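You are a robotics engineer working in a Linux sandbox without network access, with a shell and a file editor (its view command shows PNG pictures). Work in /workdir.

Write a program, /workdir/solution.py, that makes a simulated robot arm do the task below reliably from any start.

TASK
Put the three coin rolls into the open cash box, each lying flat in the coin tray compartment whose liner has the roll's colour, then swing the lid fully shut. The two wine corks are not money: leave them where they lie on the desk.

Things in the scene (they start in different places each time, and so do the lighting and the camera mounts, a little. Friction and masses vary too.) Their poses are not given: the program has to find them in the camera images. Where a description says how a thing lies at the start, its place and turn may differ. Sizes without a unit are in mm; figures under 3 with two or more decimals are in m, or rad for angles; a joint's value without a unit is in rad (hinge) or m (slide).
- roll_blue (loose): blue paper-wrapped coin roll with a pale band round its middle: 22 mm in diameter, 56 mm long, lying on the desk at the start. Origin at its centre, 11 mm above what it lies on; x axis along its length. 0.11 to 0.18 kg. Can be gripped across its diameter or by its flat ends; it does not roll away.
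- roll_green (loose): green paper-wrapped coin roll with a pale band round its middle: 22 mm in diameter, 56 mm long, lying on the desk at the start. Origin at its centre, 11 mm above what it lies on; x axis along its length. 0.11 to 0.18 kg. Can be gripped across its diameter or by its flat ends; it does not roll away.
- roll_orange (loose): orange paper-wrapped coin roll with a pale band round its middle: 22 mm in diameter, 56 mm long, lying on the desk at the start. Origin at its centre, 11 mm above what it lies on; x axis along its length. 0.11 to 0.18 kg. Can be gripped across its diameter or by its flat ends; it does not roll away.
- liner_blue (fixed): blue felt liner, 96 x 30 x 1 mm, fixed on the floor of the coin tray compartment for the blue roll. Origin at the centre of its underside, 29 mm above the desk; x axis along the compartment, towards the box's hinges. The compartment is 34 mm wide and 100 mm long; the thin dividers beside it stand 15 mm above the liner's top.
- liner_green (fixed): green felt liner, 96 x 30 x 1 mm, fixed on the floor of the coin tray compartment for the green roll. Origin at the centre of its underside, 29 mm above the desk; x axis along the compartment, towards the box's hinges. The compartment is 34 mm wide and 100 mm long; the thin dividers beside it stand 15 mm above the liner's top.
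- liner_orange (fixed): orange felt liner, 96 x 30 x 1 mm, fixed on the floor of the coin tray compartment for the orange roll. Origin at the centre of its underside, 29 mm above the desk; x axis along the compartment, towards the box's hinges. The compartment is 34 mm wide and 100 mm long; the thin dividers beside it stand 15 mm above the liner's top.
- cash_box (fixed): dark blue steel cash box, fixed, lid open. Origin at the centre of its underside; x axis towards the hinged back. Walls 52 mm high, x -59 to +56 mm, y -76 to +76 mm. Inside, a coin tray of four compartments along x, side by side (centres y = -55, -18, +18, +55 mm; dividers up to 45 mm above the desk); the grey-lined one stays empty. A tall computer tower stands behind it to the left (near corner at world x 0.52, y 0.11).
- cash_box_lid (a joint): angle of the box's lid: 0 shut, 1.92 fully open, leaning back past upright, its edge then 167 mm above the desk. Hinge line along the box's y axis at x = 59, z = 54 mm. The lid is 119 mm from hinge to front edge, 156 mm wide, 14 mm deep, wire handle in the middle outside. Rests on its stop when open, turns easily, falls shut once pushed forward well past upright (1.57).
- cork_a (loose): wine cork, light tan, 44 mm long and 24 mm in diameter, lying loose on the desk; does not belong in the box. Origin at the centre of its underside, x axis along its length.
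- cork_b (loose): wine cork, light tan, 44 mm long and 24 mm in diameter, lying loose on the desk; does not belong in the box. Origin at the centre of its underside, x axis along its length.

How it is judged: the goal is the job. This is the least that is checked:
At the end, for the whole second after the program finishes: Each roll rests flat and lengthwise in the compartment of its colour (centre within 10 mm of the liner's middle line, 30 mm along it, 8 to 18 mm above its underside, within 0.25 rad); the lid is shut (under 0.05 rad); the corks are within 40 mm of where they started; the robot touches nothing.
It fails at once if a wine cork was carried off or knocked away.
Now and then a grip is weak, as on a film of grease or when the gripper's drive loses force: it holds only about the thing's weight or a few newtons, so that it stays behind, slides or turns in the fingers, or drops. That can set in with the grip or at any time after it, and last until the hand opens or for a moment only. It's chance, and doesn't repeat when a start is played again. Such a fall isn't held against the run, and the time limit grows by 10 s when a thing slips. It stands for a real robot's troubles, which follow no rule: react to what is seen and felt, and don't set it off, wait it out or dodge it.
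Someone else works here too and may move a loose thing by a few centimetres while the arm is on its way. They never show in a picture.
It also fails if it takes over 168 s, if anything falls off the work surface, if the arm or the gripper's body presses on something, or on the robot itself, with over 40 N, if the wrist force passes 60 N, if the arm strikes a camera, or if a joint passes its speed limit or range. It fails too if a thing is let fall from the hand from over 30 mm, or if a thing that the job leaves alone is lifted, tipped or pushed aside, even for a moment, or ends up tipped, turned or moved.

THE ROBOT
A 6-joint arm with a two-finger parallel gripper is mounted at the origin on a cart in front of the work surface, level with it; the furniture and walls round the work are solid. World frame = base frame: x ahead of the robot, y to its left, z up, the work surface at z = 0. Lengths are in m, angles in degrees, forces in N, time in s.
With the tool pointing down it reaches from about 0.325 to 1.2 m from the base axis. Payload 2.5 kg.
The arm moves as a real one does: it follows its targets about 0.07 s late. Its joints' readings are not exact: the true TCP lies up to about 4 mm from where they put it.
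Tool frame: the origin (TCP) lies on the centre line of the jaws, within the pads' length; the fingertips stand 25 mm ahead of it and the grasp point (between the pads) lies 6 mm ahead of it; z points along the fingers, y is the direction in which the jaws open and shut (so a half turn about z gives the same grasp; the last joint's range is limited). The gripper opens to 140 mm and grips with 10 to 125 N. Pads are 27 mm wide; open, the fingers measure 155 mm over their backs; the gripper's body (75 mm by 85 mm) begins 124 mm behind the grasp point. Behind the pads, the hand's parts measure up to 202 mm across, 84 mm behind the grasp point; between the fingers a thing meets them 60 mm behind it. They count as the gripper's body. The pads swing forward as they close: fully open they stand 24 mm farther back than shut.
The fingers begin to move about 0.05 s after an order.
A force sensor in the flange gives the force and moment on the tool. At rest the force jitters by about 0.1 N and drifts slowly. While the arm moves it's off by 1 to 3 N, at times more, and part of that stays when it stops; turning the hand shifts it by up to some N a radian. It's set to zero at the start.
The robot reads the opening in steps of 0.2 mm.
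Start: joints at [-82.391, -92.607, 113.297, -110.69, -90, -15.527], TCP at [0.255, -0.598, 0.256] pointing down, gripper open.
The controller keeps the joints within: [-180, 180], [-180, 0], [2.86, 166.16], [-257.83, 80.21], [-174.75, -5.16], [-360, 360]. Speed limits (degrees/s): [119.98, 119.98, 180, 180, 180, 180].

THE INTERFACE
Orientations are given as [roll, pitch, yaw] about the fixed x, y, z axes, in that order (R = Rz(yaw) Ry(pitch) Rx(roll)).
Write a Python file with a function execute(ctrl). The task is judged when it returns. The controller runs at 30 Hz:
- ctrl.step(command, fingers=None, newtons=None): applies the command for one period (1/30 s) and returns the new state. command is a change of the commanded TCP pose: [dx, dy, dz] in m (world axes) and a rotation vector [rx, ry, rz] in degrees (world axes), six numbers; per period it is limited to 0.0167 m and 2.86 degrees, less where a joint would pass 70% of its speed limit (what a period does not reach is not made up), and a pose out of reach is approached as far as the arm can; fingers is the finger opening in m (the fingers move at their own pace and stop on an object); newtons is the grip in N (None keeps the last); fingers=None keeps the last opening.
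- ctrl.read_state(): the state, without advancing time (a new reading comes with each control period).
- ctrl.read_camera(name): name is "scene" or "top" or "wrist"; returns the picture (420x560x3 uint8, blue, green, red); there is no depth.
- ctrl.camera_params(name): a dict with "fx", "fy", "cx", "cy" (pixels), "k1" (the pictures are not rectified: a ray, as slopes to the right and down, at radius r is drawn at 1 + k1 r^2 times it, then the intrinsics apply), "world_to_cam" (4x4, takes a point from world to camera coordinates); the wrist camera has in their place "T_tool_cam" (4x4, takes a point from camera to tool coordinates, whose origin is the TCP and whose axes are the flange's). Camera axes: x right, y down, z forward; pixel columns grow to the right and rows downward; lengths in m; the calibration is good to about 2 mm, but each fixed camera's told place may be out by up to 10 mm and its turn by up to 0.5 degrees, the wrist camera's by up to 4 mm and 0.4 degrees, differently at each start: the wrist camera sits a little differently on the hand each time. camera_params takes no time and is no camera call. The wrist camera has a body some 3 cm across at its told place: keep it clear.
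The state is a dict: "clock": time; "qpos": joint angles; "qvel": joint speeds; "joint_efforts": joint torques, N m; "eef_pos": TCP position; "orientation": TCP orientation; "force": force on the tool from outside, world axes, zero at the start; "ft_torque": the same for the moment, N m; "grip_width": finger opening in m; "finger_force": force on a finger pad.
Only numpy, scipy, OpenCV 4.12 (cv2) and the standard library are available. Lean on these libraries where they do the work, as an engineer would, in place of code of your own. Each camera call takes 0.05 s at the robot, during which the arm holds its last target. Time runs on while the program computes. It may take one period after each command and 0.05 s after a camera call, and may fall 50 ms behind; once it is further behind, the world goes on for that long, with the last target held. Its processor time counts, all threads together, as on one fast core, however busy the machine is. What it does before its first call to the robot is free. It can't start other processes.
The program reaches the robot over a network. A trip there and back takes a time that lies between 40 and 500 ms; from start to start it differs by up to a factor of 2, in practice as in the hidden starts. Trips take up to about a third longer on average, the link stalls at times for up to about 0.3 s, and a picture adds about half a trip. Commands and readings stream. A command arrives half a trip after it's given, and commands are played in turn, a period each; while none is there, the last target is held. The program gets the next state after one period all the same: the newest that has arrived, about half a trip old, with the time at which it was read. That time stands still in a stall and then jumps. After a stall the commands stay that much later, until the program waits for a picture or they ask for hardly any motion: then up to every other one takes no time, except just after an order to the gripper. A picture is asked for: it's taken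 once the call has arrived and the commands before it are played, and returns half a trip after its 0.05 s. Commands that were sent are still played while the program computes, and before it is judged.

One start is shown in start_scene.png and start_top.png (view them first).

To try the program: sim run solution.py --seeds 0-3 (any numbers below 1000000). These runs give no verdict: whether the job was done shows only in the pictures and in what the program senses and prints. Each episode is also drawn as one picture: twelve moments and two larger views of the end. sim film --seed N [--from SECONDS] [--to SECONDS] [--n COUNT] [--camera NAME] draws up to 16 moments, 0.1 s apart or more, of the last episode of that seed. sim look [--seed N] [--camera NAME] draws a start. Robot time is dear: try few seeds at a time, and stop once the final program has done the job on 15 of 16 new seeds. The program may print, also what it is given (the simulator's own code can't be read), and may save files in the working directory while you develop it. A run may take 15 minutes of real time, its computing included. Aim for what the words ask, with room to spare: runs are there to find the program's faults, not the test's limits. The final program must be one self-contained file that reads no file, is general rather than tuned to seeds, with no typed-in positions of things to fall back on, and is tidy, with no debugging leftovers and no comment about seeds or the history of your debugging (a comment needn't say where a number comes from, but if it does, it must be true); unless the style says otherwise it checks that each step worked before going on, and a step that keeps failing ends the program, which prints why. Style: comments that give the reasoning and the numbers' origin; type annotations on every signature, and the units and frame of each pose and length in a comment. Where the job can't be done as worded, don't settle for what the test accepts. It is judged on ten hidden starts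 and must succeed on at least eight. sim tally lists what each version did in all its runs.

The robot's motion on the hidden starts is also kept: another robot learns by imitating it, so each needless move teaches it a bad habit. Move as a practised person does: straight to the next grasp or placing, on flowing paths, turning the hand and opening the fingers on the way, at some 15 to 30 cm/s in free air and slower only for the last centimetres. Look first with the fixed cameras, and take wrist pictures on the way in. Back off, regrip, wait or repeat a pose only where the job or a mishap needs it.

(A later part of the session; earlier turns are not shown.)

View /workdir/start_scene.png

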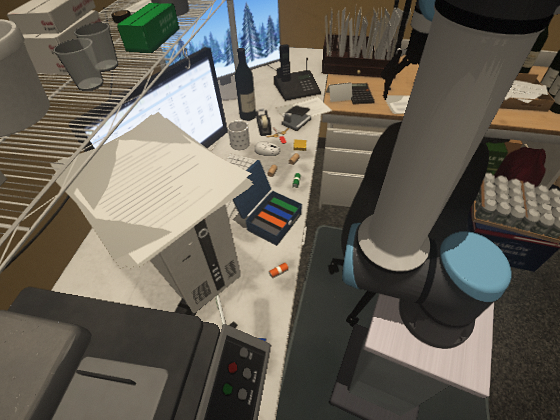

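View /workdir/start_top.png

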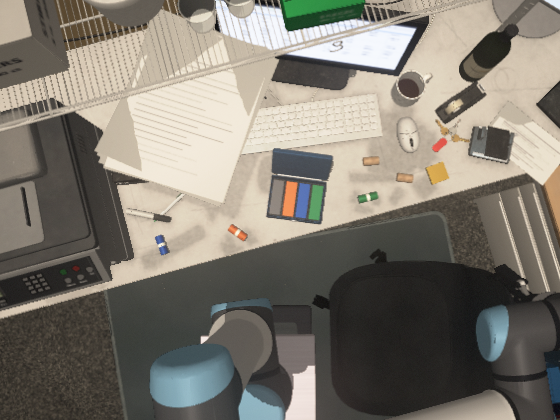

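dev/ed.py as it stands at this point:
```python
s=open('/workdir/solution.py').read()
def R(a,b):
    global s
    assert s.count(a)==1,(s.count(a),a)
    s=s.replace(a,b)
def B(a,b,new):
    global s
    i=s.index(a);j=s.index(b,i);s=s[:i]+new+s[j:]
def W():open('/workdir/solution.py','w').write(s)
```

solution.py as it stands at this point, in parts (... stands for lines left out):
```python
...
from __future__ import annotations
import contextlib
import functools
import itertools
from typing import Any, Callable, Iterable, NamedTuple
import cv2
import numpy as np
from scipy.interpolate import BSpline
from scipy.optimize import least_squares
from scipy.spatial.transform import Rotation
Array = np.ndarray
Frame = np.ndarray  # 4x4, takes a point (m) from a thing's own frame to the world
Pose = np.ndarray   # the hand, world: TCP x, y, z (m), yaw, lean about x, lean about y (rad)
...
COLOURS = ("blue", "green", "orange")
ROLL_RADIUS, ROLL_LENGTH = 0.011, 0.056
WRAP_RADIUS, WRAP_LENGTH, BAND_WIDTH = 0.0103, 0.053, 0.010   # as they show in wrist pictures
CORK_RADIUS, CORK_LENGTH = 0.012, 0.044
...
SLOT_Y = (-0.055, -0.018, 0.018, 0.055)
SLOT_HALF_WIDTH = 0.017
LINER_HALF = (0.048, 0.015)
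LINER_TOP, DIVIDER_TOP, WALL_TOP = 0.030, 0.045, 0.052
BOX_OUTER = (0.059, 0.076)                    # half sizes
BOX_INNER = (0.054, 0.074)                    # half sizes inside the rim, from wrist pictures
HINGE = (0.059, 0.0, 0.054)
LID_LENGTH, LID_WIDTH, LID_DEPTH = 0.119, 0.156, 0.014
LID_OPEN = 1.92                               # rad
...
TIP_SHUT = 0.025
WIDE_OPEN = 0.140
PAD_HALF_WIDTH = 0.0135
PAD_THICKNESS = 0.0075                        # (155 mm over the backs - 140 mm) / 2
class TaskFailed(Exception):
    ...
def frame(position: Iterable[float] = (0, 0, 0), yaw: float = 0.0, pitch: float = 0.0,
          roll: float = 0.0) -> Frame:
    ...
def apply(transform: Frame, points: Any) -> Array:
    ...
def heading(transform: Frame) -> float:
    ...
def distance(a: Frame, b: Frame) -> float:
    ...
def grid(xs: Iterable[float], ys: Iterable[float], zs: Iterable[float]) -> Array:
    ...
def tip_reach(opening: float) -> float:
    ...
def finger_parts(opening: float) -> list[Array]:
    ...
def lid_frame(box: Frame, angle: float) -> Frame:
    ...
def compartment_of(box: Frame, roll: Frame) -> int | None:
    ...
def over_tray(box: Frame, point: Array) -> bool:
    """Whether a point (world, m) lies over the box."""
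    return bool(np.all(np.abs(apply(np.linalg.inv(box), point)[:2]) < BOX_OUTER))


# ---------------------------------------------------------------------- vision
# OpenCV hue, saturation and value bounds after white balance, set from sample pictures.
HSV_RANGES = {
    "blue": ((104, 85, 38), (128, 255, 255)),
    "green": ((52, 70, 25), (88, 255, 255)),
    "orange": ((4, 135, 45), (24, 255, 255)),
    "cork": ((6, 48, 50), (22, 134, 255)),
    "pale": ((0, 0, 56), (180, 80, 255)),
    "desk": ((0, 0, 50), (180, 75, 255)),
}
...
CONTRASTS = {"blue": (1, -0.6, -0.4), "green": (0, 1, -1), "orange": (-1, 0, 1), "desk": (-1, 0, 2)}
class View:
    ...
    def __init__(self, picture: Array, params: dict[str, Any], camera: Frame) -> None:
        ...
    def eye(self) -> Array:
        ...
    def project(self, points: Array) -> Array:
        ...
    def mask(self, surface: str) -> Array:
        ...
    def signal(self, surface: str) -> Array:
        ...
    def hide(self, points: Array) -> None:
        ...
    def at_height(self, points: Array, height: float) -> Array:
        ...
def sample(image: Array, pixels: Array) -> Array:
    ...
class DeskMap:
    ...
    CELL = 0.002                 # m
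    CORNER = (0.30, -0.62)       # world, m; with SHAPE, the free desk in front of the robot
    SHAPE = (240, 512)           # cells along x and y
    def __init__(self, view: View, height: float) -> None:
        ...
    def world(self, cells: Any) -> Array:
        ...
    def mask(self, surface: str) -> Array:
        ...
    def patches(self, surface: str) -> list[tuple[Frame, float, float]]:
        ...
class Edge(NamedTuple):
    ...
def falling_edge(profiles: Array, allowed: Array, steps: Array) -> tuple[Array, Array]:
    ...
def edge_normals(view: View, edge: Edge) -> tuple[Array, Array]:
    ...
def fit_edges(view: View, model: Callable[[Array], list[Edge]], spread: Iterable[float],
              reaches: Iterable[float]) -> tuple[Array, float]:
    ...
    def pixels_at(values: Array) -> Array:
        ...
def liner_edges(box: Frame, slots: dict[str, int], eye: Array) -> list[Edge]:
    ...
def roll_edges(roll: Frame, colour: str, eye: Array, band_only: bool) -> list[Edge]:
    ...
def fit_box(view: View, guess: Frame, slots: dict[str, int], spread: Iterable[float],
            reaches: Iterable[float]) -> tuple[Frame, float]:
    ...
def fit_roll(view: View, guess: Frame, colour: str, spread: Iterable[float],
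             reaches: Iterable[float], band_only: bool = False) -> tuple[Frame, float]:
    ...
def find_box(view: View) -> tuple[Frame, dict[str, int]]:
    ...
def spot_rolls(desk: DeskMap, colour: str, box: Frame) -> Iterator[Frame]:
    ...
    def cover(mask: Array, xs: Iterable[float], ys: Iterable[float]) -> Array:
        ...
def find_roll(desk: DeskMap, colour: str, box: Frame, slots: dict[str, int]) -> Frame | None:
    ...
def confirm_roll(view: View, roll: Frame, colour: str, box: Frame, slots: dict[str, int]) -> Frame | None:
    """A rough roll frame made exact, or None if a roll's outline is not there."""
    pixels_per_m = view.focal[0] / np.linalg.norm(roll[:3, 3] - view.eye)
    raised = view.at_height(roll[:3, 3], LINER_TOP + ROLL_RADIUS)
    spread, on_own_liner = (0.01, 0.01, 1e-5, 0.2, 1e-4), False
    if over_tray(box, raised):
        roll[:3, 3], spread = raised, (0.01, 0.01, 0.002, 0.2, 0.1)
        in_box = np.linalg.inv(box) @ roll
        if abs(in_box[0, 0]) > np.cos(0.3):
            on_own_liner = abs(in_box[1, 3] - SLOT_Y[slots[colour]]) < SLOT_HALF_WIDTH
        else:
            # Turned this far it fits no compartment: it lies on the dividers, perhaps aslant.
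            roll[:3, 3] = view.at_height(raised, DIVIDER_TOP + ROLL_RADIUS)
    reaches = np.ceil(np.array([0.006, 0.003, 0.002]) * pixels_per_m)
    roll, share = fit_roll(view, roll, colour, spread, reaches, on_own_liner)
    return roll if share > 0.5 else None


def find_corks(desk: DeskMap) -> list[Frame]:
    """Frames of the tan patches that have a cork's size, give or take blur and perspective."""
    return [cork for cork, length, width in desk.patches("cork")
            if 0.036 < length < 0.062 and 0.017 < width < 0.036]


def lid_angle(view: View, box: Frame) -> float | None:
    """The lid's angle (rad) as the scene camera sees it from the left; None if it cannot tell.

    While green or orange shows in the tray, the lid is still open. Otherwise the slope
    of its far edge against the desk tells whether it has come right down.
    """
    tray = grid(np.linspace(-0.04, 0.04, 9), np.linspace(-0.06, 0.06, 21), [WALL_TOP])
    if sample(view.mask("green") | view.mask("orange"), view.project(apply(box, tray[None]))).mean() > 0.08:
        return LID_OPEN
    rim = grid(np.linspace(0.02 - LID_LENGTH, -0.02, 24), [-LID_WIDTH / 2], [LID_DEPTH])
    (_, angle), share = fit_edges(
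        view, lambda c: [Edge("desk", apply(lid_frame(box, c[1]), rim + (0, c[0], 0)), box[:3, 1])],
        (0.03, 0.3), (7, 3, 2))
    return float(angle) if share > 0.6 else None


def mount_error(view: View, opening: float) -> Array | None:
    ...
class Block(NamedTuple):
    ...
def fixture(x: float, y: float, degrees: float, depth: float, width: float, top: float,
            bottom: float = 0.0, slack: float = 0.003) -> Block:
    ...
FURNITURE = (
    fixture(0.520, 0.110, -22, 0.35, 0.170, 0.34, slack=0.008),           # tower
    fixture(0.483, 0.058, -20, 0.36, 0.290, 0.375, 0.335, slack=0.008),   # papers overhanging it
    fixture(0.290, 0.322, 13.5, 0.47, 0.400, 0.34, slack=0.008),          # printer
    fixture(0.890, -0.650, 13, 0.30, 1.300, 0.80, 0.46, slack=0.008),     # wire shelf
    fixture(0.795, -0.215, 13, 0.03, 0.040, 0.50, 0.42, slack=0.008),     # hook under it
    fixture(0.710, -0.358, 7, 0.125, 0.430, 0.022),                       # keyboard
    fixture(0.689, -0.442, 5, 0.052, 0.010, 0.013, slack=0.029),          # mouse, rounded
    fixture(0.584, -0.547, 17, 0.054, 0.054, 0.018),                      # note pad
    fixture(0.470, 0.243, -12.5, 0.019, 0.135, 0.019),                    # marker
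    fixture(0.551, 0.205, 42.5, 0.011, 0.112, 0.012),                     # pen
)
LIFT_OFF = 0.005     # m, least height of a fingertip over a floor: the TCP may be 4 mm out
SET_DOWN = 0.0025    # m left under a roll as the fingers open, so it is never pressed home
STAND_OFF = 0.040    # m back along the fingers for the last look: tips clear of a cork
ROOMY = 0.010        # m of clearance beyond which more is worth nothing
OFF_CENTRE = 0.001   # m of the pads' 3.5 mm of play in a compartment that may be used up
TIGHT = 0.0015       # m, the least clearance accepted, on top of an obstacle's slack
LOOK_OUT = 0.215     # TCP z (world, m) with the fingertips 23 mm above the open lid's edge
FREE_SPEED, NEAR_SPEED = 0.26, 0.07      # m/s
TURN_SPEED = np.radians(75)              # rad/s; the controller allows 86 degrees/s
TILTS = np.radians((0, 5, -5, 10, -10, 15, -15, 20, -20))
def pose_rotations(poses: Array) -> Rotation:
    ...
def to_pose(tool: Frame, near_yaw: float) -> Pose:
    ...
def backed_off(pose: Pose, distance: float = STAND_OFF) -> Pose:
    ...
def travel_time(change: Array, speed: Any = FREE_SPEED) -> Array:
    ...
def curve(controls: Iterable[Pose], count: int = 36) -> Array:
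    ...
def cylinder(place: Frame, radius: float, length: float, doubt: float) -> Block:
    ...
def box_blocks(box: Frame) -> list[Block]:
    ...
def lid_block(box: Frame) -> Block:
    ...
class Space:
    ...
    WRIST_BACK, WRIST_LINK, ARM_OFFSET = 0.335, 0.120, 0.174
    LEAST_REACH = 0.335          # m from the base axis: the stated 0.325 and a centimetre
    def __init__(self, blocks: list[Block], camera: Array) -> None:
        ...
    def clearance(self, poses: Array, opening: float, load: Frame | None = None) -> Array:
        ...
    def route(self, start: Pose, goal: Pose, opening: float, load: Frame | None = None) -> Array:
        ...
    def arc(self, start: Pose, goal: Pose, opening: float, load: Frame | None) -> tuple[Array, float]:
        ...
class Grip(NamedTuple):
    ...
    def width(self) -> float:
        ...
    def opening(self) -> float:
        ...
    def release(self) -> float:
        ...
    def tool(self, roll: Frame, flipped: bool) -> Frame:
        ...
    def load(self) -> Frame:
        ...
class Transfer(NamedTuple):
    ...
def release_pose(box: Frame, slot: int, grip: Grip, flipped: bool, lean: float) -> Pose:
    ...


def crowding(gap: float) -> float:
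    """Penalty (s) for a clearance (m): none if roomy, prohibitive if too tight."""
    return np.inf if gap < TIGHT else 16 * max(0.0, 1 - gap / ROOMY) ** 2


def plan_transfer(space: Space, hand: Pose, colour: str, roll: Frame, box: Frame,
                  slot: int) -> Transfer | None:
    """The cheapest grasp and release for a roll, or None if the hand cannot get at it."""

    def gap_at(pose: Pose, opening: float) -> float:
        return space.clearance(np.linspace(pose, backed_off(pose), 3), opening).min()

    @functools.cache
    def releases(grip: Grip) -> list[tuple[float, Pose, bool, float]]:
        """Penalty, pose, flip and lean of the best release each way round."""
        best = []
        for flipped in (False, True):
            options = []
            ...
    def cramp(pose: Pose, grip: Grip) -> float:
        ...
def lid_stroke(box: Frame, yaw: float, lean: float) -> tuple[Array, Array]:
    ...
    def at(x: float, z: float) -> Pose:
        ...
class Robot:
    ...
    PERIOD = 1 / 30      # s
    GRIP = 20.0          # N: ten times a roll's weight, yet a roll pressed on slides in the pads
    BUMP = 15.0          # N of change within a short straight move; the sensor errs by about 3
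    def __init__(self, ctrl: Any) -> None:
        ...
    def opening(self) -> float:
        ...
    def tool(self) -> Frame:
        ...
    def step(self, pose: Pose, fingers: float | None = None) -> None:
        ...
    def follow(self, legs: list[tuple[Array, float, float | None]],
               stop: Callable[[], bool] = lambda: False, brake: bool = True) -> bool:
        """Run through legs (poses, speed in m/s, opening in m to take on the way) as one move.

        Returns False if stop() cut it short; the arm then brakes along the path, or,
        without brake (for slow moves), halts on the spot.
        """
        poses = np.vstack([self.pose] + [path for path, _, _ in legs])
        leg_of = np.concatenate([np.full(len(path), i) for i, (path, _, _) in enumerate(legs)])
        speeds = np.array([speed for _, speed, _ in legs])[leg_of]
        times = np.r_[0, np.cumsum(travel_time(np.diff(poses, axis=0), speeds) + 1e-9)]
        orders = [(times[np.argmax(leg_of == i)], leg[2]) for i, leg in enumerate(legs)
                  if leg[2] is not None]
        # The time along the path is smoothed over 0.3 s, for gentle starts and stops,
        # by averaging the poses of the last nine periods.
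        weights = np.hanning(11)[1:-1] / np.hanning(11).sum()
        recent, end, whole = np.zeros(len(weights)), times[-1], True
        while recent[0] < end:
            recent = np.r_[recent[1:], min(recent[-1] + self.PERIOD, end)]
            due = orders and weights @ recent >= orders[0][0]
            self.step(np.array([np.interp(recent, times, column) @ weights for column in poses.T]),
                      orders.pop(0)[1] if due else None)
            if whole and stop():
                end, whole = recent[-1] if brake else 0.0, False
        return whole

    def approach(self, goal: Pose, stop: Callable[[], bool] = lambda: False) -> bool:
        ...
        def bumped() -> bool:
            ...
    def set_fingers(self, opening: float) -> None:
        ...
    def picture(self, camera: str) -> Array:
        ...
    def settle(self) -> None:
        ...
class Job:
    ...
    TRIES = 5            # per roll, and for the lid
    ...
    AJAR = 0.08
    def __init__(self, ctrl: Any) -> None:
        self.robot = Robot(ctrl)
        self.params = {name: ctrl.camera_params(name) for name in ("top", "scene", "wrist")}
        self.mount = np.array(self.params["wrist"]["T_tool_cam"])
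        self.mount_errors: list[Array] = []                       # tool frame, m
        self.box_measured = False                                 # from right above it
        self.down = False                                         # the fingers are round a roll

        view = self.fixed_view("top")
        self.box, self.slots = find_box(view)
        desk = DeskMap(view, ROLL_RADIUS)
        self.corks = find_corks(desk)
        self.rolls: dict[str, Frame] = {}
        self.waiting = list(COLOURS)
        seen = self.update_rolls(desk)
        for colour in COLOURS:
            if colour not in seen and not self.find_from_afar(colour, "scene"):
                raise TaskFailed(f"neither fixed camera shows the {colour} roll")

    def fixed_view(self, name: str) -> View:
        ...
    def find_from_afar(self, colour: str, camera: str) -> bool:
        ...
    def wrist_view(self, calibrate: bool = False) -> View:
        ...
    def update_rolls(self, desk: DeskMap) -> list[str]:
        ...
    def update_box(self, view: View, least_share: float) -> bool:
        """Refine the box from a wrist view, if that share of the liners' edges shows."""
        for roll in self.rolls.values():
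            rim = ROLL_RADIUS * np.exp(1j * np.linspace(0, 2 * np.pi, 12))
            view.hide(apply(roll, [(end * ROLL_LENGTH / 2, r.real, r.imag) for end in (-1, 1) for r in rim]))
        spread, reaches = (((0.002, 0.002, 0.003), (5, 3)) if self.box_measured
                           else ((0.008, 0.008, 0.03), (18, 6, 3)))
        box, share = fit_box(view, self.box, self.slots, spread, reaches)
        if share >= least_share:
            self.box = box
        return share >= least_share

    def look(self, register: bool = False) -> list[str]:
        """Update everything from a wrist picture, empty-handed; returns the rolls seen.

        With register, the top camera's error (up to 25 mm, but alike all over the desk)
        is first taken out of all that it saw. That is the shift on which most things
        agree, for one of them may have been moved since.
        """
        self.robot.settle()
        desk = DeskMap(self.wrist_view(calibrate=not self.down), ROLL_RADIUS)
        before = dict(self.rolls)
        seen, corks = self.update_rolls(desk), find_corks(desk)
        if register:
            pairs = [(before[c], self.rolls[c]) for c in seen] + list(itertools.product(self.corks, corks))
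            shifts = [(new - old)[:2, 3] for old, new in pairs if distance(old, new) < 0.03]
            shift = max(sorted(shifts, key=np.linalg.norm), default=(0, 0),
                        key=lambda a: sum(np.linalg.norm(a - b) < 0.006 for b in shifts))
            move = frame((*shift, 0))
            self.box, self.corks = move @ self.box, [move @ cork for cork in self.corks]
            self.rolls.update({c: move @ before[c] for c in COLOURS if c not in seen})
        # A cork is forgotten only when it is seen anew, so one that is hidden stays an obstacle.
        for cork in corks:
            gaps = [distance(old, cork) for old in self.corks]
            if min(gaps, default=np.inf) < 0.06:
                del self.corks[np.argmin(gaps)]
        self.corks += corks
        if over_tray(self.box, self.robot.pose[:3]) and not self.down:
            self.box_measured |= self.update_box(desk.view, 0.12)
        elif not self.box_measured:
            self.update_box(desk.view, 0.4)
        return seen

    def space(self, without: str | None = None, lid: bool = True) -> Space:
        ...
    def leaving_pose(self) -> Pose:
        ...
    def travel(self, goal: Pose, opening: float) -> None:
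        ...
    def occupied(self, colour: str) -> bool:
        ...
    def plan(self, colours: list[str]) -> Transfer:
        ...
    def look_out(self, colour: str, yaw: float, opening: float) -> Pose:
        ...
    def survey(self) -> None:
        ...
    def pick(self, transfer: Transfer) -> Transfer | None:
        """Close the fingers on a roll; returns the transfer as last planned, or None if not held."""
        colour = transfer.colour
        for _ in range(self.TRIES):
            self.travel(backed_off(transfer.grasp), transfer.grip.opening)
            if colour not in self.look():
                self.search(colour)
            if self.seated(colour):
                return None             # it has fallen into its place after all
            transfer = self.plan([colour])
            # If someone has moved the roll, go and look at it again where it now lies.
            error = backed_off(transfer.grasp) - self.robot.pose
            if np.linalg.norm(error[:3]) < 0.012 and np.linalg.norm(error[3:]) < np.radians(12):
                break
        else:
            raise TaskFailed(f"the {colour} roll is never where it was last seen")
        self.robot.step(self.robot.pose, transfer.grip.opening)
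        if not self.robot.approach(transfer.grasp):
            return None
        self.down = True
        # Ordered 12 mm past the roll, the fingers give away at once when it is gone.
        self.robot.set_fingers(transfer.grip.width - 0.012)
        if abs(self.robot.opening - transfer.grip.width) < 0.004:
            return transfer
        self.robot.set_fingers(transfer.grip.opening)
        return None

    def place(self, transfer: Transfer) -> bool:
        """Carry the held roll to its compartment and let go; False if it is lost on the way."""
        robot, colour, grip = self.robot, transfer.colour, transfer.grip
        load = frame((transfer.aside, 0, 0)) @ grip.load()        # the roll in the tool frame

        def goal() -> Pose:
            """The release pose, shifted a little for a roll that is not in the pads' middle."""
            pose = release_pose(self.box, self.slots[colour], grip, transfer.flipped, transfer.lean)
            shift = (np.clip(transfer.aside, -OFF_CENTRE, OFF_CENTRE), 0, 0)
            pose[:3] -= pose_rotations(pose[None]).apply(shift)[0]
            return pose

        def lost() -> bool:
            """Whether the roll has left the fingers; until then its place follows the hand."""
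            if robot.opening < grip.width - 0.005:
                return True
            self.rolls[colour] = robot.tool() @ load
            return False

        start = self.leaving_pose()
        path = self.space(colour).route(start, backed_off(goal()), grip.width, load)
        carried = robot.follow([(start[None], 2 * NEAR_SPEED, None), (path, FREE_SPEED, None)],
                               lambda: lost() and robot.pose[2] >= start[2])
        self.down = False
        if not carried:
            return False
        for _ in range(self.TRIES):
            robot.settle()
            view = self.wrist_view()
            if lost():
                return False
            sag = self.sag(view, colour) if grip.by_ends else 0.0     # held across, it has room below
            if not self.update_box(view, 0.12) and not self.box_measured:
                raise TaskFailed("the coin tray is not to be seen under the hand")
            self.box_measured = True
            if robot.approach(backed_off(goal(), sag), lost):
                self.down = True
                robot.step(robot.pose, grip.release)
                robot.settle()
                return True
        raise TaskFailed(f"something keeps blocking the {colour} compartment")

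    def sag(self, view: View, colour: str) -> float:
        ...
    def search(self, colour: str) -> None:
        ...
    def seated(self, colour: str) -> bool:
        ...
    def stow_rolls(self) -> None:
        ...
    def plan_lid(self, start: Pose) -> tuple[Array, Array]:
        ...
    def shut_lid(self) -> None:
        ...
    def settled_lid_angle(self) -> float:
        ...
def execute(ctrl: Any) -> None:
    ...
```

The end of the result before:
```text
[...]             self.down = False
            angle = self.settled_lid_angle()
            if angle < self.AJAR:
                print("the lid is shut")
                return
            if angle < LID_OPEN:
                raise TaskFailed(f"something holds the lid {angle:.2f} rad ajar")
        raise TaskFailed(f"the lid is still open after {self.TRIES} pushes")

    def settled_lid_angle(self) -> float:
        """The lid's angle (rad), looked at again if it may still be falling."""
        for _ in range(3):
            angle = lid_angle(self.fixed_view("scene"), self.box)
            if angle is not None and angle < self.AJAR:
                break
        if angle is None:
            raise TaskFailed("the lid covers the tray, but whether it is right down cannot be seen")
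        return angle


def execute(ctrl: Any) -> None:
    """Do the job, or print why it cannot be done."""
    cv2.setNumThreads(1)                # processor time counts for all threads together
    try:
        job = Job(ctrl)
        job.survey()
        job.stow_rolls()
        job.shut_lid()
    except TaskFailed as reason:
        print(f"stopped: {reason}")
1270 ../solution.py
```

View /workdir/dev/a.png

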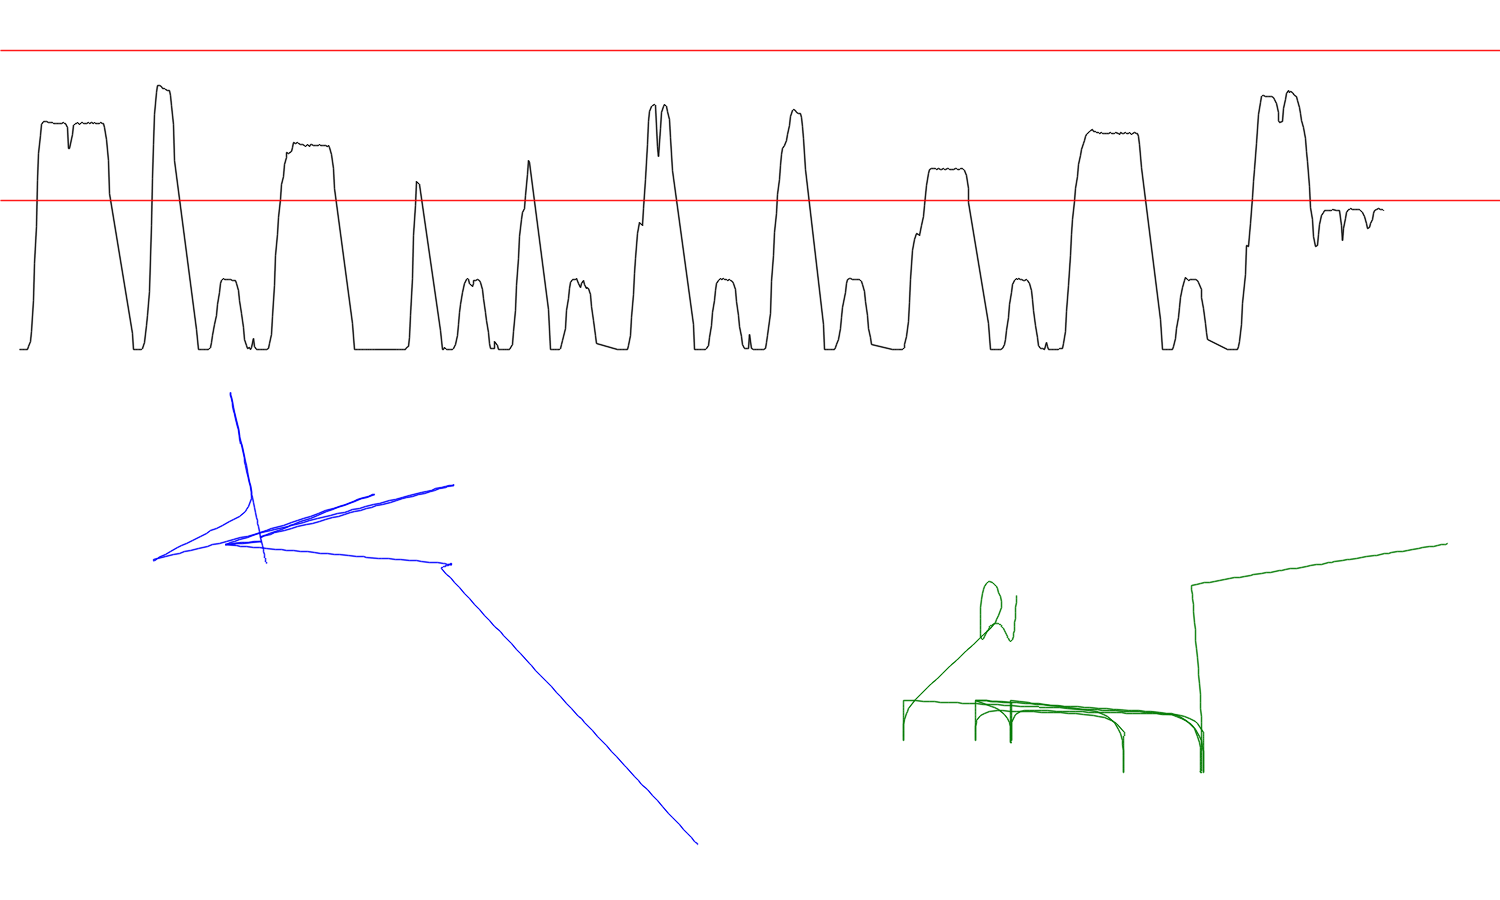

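```bash
cd /workdir/dev; python3 - <<'E'
from ed import *
R('''    "cork": ((''','''    "yellow": ((19, 135, 45), (32, 255, 255)),
    "cork": ((''')
R("def lid_angle(",'''def find_landmarks(desk: DeskMap) -> list[Frame]:
    """Frames of things that two cameras can be matched by: the yellow note pad and the corks."""
    return [pad for pad, length, width in desk.patches("yellow")
            if 0.042 < width and length < 0.066] + find_corks(desk)


def common_shift(pairs: Iterable[tuple[Frame, Frame]]) -> Frame:
    """The level shift from old to new places on which most pairs agree; earlier ones win a tie."""
    shifts = [(new - old)[:2, 3] for old, new in pairs if distance(old, new) < 0.035]   # world, m
    shift = max(shifts, default=(0, 0), key=lambda a: sum(np.linalg.norm(a - b) < 0.006 for b in shifts))
    return frame((*shift, 0))


def lid_angle(''')
B("            pairs = [(before[c]","            self.box, self.corks = move",'''            move = common_shift([*itertools.product(self.landmarks, find_landmarks(desk)),
                                 *((before[c], self.rolls[c]) for c in seen)])
''')
R("        self.corks = find_corks(desk)\n","        self.corks, self.landmarks = find_corks(desk), find_landmarks(desk)\n")
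R("give away at once when it is gone","show at once when it is gone")
R('''        # The time along the path is smoothed over 0.3 s, for gentle starts and stops,
        # by averaging the poses of the last nine periods.
''','''        # Averaging the poses due in the last nine periods (0.3 s) gives gentle starts and stops.
''')
R("                end, whole = recent[-1] if brake else 0.0, False\n","                if not brake:\n                    return False\n                end, whole = recent[-1], False\n")
R("        carried = robot.follow","        # Even if the roll stays behind, the hand first lifts clear so that it can look.\n        carried = robot.follow")
R("        if over_tray(self.box, self.robot.pose[:3]) and not self.down:\n","        # From right above, a few edges place the box well; from aside it takes many, and\n        # is only worth having until then.\n        if over_tray(self.box, self.robot.pose[:3]) and not self.down:\n")
R("        spread, reaches = (((0.002","        # Doubt in x, y (m) and yaw (rad), and how far to search (px).\n        spread, reaches = (((0.002")
R("    spread, on_own_liner = (0.01","    # Doubt in x, y, z (m), yaw and pitch (rad): on the desk, height and pitch are known.\n    spread, on_own_liner = (0.01")
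R("def plan_transfer(space: Space, hand: Pose, colour: str, roll: Frame, box: Frame,\n                  slot: int) -> Transfer | None:\n    \"\"\"The cheapest grasp and release for a roll, or None if the hand cannot get at it.\"\"\"",'''def plan_transfer(space: Space, hand: Pose, colour: str, roll: Frame, box: Frame,
                  slot: int) -> Transfer | None:
    """The cheapest grasp and release for a roll, or None if the hand cannot get at it.

    Cost is travel time plus penalties, also in s, that rank the options: little room is
    worst, then a grip across the roll or a high release, then a tilted hand.
    """''')
W()
E
cat > rg.py <<'E'
import sys;sys.path.insert(0,'/workdir')
from solution import *
import solution,pickle
cs=common_shift
def c2(p):
    m=cs(p);print(' votes',sum(np.linalg.norm((n-o)[:2,3]-m[:2,3])<.006 for o,n in p),end=' ');return m
solution.common_shift=c2
class C:
    def __init__(s,P):s.P=P;s.i=-1
    def read_state(s):return s.P[max(s.i,0)]['s']
    def step(s,*a):return s.read_state()
    def read_camera(s,n):s.i+=1;return s.P[s.i]['im']
    def camera_params(s,n):return [d for d in s.P if d['n']==n][0]['p']
for s in range(17):
    P=pickle.load(open(f'L{s}.pkl','rb'))['pics'];j=Job(C(P));b=j.box;j.look(True);T=P[-1]['job'][0]
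    print(s,len(j.landmarks),((b-T)[:2,3]*1e3).round(),((j.box-T)[:2,3]*1e3).round(),round(np.degrees(heading(j.box)-heading(T)),1))
E
python3 rg.py; grep -E "^\s*(def|class) " ../solution.py | sed 's/(.*//' | sort | uniq -d
```

```text
 votes 3 0 3 [2. 0.] [ 3. -0.] -0.1
 votes 4 1 4 [-10.  14.] [ 6. -3.] 0.3
 votes 3 2 4 [6. 2.] [-2.  0.] 0.5
 votes 2 3 4 [ -3. -10.] [-0.  1.] 0.5
 votes 2 4 3 [-11.   3.] [ 7. -4.] -0.4
 votes 4 5 3 [-4. -1.] [ 3. -4.] 0.3
 votes 4 6 4 [-3. -5.] [ 3. -2.] 0.2
 votes 3 7 3 [ 2. -1.] [-1. -1.] 0.4
 votes 4 8 3 [-2. -5.] [ 1. -0.] 0.5
 votes 3 9 3 [8. 3.] [ 1. -5.] 0.2
 votes 4 10 3 [-4.  7.] [ 2. -2.] -0.0
 votes 3 11 4 [-16.  -2.] [ 1. -1.] 0.5
 votes 4 12 4 [-2.  9.] [ 3. -1.] 0.2
 votes 2 13 3 [8. 5.] [-0. -0.] 0.3
 votes 4 14 3 [-4. 10.] [-2. -3.] 0.7
 votes 3 15 4 [-4.  5.] [-3.  3.] 0.6
 votes 3 16 3 [ -7. -10.] [ 4. -3.] 0.4
    def __init__
    def mask
    def opening
    def tool
```

```bash
cd /workdir; sim run solution.py --seeds 100-107 | tee dev/f1.txt | sed 's/peaks (.*limit)://' | grep -v "printed\|drawn"; grep drawn dev/f1.txt | head -1
```

```text
seed 100: ran (31.69 s, 0.51 s of it while the program computed)
   {'wrist_N': 4.41, 'joint_speed': 0.32}
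    the orange roll lies in its compartment
    the blue roll lies in its compartment
    the green roll lies in its compartment
    the lid is shut
seed 101: ran (29.47 s, 0.42 s of it while the program computed)
   {'wrist_N': 3.9, 'joint_speed': 0.44}
    the blue roll lies in its compartment
    the green roll lies in its compartment
    the orange roll lies in its compartment
    the lid is shut
seed 102: ran (32.07 s, 0.53 s of it while the program computed)
   {'wrist_N': 7.44, 'joint_speed': 0.48}; upsets: ['roll_blue was moved 26 mm at 7.8 s']
    the orange roll lies in its compartment
    the blue roll lies in its compartment
    the green roll lies in its compartment
    the lid is shut
seed 103: ran (32.62 s, 0.62 s of it while the program computed)
   {'wrist_N': 4.73, 'joint_speed': 0.46}; upsets: ['roll_blue was moved 18 mm at 2.1 s']
    the blue roll lies in its compartment
    the orange roll lies in its compartment
    the green roll lies in its compartment
    the lid is shut
seed 104: ran (40.68 s, 0.69 s of it while the program computed)
   {'wrist_N': 5.07, 'joint_speed': 0.39}
    the orange roll lies in its compartment
    the green roll lies in its compartment
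    the blue roll slipped out of the fingers
    the blue roll slipped out of the fingers
    the blue roll lies in its compartment
    the lid is shut
seed 105: ran (30.6 s, 0.48 s of it while the program computed)
   {'wrist_N': 5.05, 'joint_speed': 0.45}; upsets: ['roll_blue was moved 29 mm at 2.4 s']
    the orange roll lies in its compartment
    the blue roll lies in its compartment
    the green roll lies in its compartment
    the lid is shut
seed 106: ran (32.58 s, 0.47 s of it while the program computed)
   {'wrist_N': 4.25, 'joint_speed': 0.41}
    the green roll lies in its compartment
    the blue roll lies in its compartment
    the orange roll lies in its compartment
    the lid is shut
seed 107: ran (30.32 s, 0.53 s of it while the program computed)
   {'wrist_N': 4.59, 'joint_speed': 0.46}
    the green roll lies in its compartment
    the blue roll lies in its compartment
    the orange roll lies in its compartment
    the lid is shut
8 run
seed 100 drawn, picture: /workdir/pics/film_43_100.png
```

```bash
cd /workdir; sim run solution.py --seeds 108-115 | tee dev/f2.txt | sed 's/peaks (.*limit)://' | grep -v "printed\|drawn"; sim tally | tail -2; ls pics | tail -22
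```

View /workdir/pics/film_43_104.png

```text
seed 108: ran (34.59 s, 0.58 s of it while the program computed)
   {'wrist_N': 5.1, 'joint_speed': 0.37}; upsets: ['roll_blue was moved 27 mm at 1.8 s']
    the blue roll slipped out of the fingers
    the blue roll lies in its compartment
    the orange roll lies in its compartment
    the green roll lies in its compartment
    the lid is shut
seed 109: ran (28.85 s, 0.41 s of it while the program computed)
   {'wrist_N': 5.32, 'joint_speed': 0.4}
    the orange roll lies in its compartment
    the blue roll lies in its compartment
    the green roll lies in its compartment
    the lid is shut
seed 110: ran (29.27 s, 0.53 s of it while the program computed)
   {'wrist_N': 5.54, 'joint_speed': 0.48}
    the blue roll lies in its compartment
    the green roll lies in its compartment
    the orange roll lies in its compartment
    the lid is shut
seed 111: ran (26.62 s, 0.43 s of it while the program computed)
   {'wrist_N': 11.42, 'joint_speed': 0.46}
    the orange roll lies in its compartment
    the blue roll lies in its compartment
    the green roll lies in its compartment
    the lid is shut
seed 112: ran (30.01 s, 0.48 s of it while the program computed)
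   {'wrist_N': 10.24, 'joint_speed': 0.39}
    the orange roll lies in its compartment
    the blue roll lies in its compartment
    the green roll lies in its compartment
    the lid is shut
seed 113: ran (30.71 s, 0.41 s of it while the program computed)
   {'wrist_N': 5.23, 'joint_speed': 0.44}
    the green roll lies in its compartment
    the blue roll lies in its compartment
    the orange roll lies in its compartment
    the lid is shut
seed 114: ran (27.31 s, 0.47 s of it while the program computed)
   {'wrist_N': 4.56, 'joint_speed': 0.21}
    the blue roll lies in its compartment
    the orange roll lies in its compartment
    the green roll lies in its compartment
    the lid is shut
seed 115: ran (27.76 s, 0.53 s of it while the program computed)
   {'wrist_N': 4.85, 'joint_speed': 0.39}
    the orange roll lies in its compartment
    the blue roll lies in its compartment
    the green roll lies in its compartment
    the lid is shut
8 run
version 7, dev/dbg.py: 4 runs, on seeds 13-16; peak wrist force 6 N, highest fall 29 mm, largest shift of a thing to be left alone 0 mm
version 8, solution.py as it stands: 16 runs, on seeds 100-115; peak wrist force 11 N, highest fall 8 mm, largest shift of a thing to be left alone 0 mm
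film_35_16.png
film_43_100.png
film_43_101.png
film_43_102.png
film_43_103.png
film_43_104.png
film_43_105.png
film_43_106.png
film_43_107.png
film_51_108.png
film_51_109.png
film_51_110.png
film_51_111.png
film_51_112.png
film_51_113.png
film_51_114.png
film_51_115.png
look_1.png
look_2.png
look_3.png
look_4.png
part_0_9.png
```

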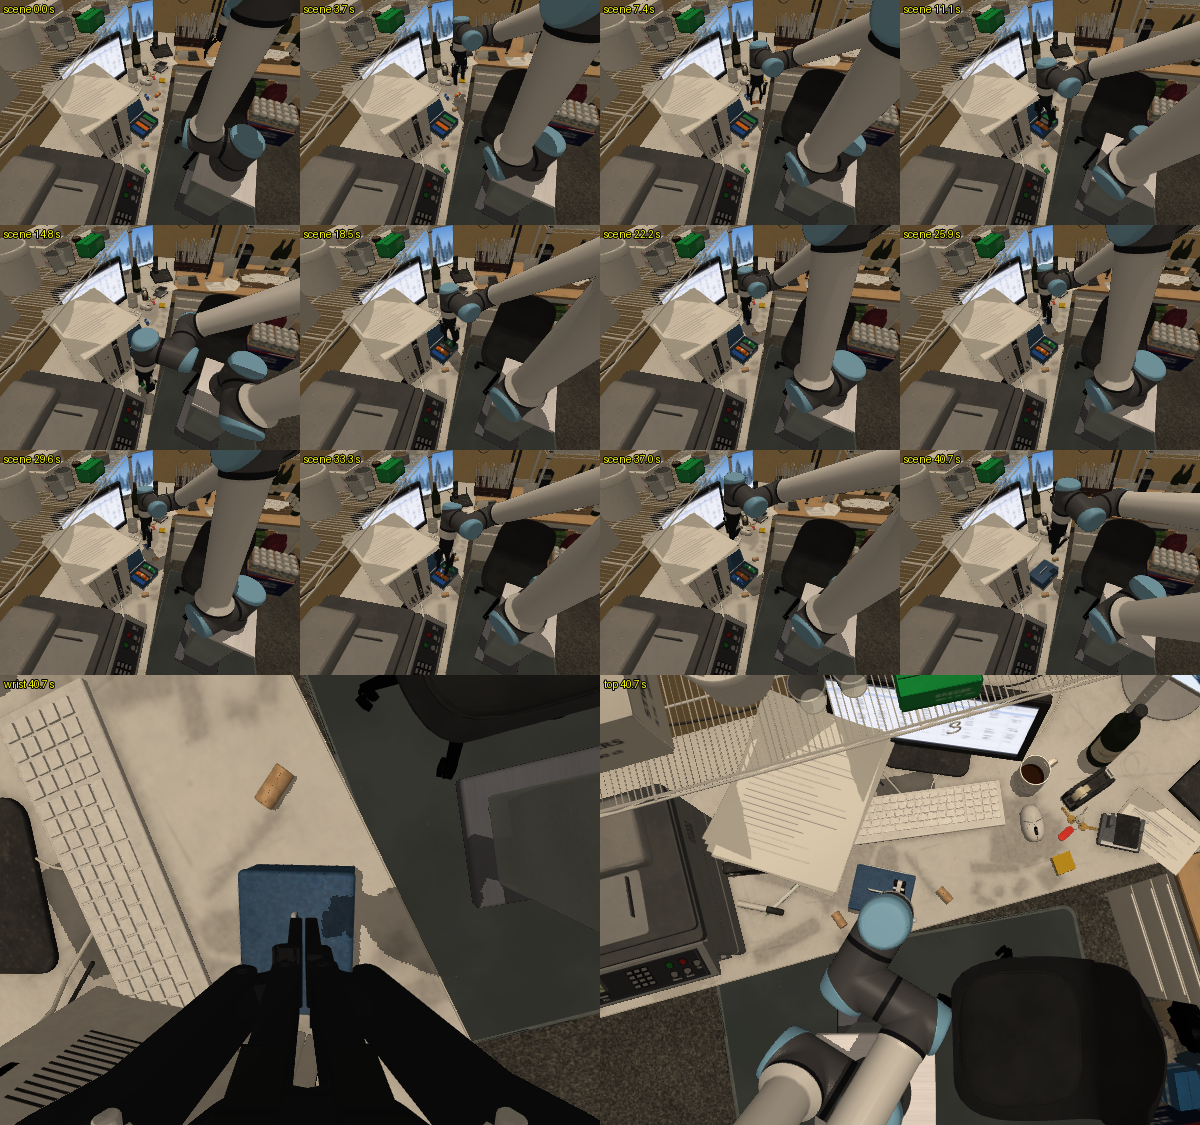

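```bash
cd /workdir; cat dev/f1.txt dev/f2.txt | awk '/^seed [0-9]+: ran/{s=$2;sub(":","",s);t=$4;sub("\\(","",t);print s,t-4.3,t}' | while read s a b; do p=$(sim film --seed $s --from $a --to $b --n 2 --camera wrist | sed 's/.*: //'); cp $p dev/v$s.png; done; python3 - <<'E'
import cv2,numpy as np
t=[cv2.imread(f'dev/v{s}.png') for s in range(100,116)];print(t[0].shape)
t=[cv2.resize(i,(660,int(660*i.shape[0]/i.shape[1])),interpolation=cv2.INTER_AREA) for i in t];t+=[t[0]*0]*2
cv2.imwrite('dev/a.png',np.vstack([np.hstack(t[i:i+3]) for i in range(0,18,3)]))
E
grep -niE "seed|debug|pickle|open\(" solution.py
```

View /workdir/dev/a.png

```text
(450, 1200, 3)
```

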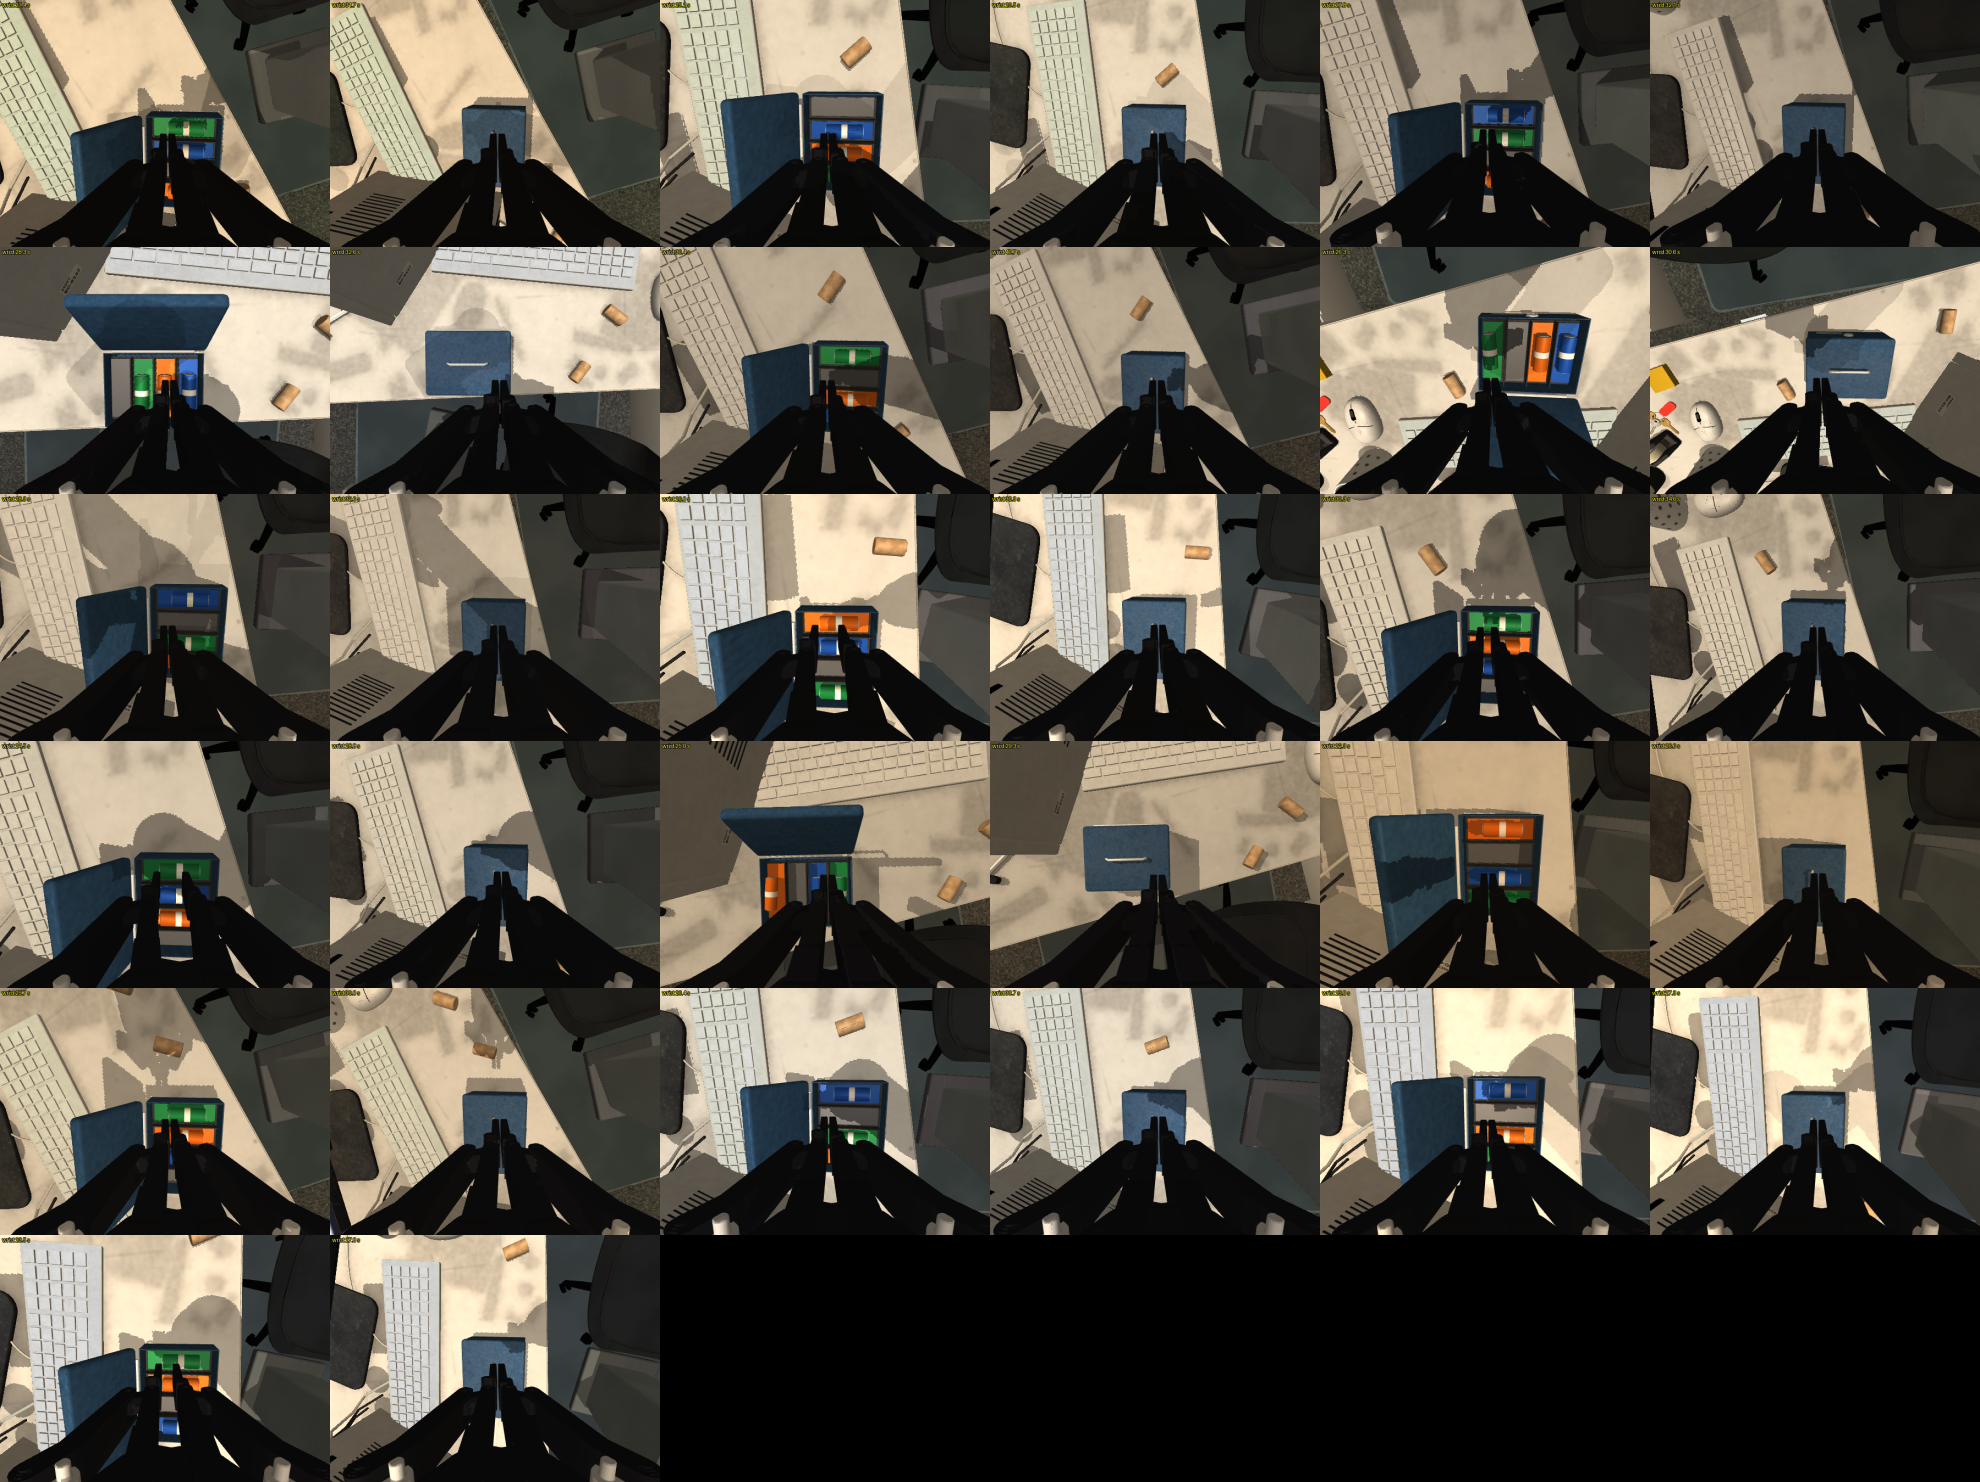

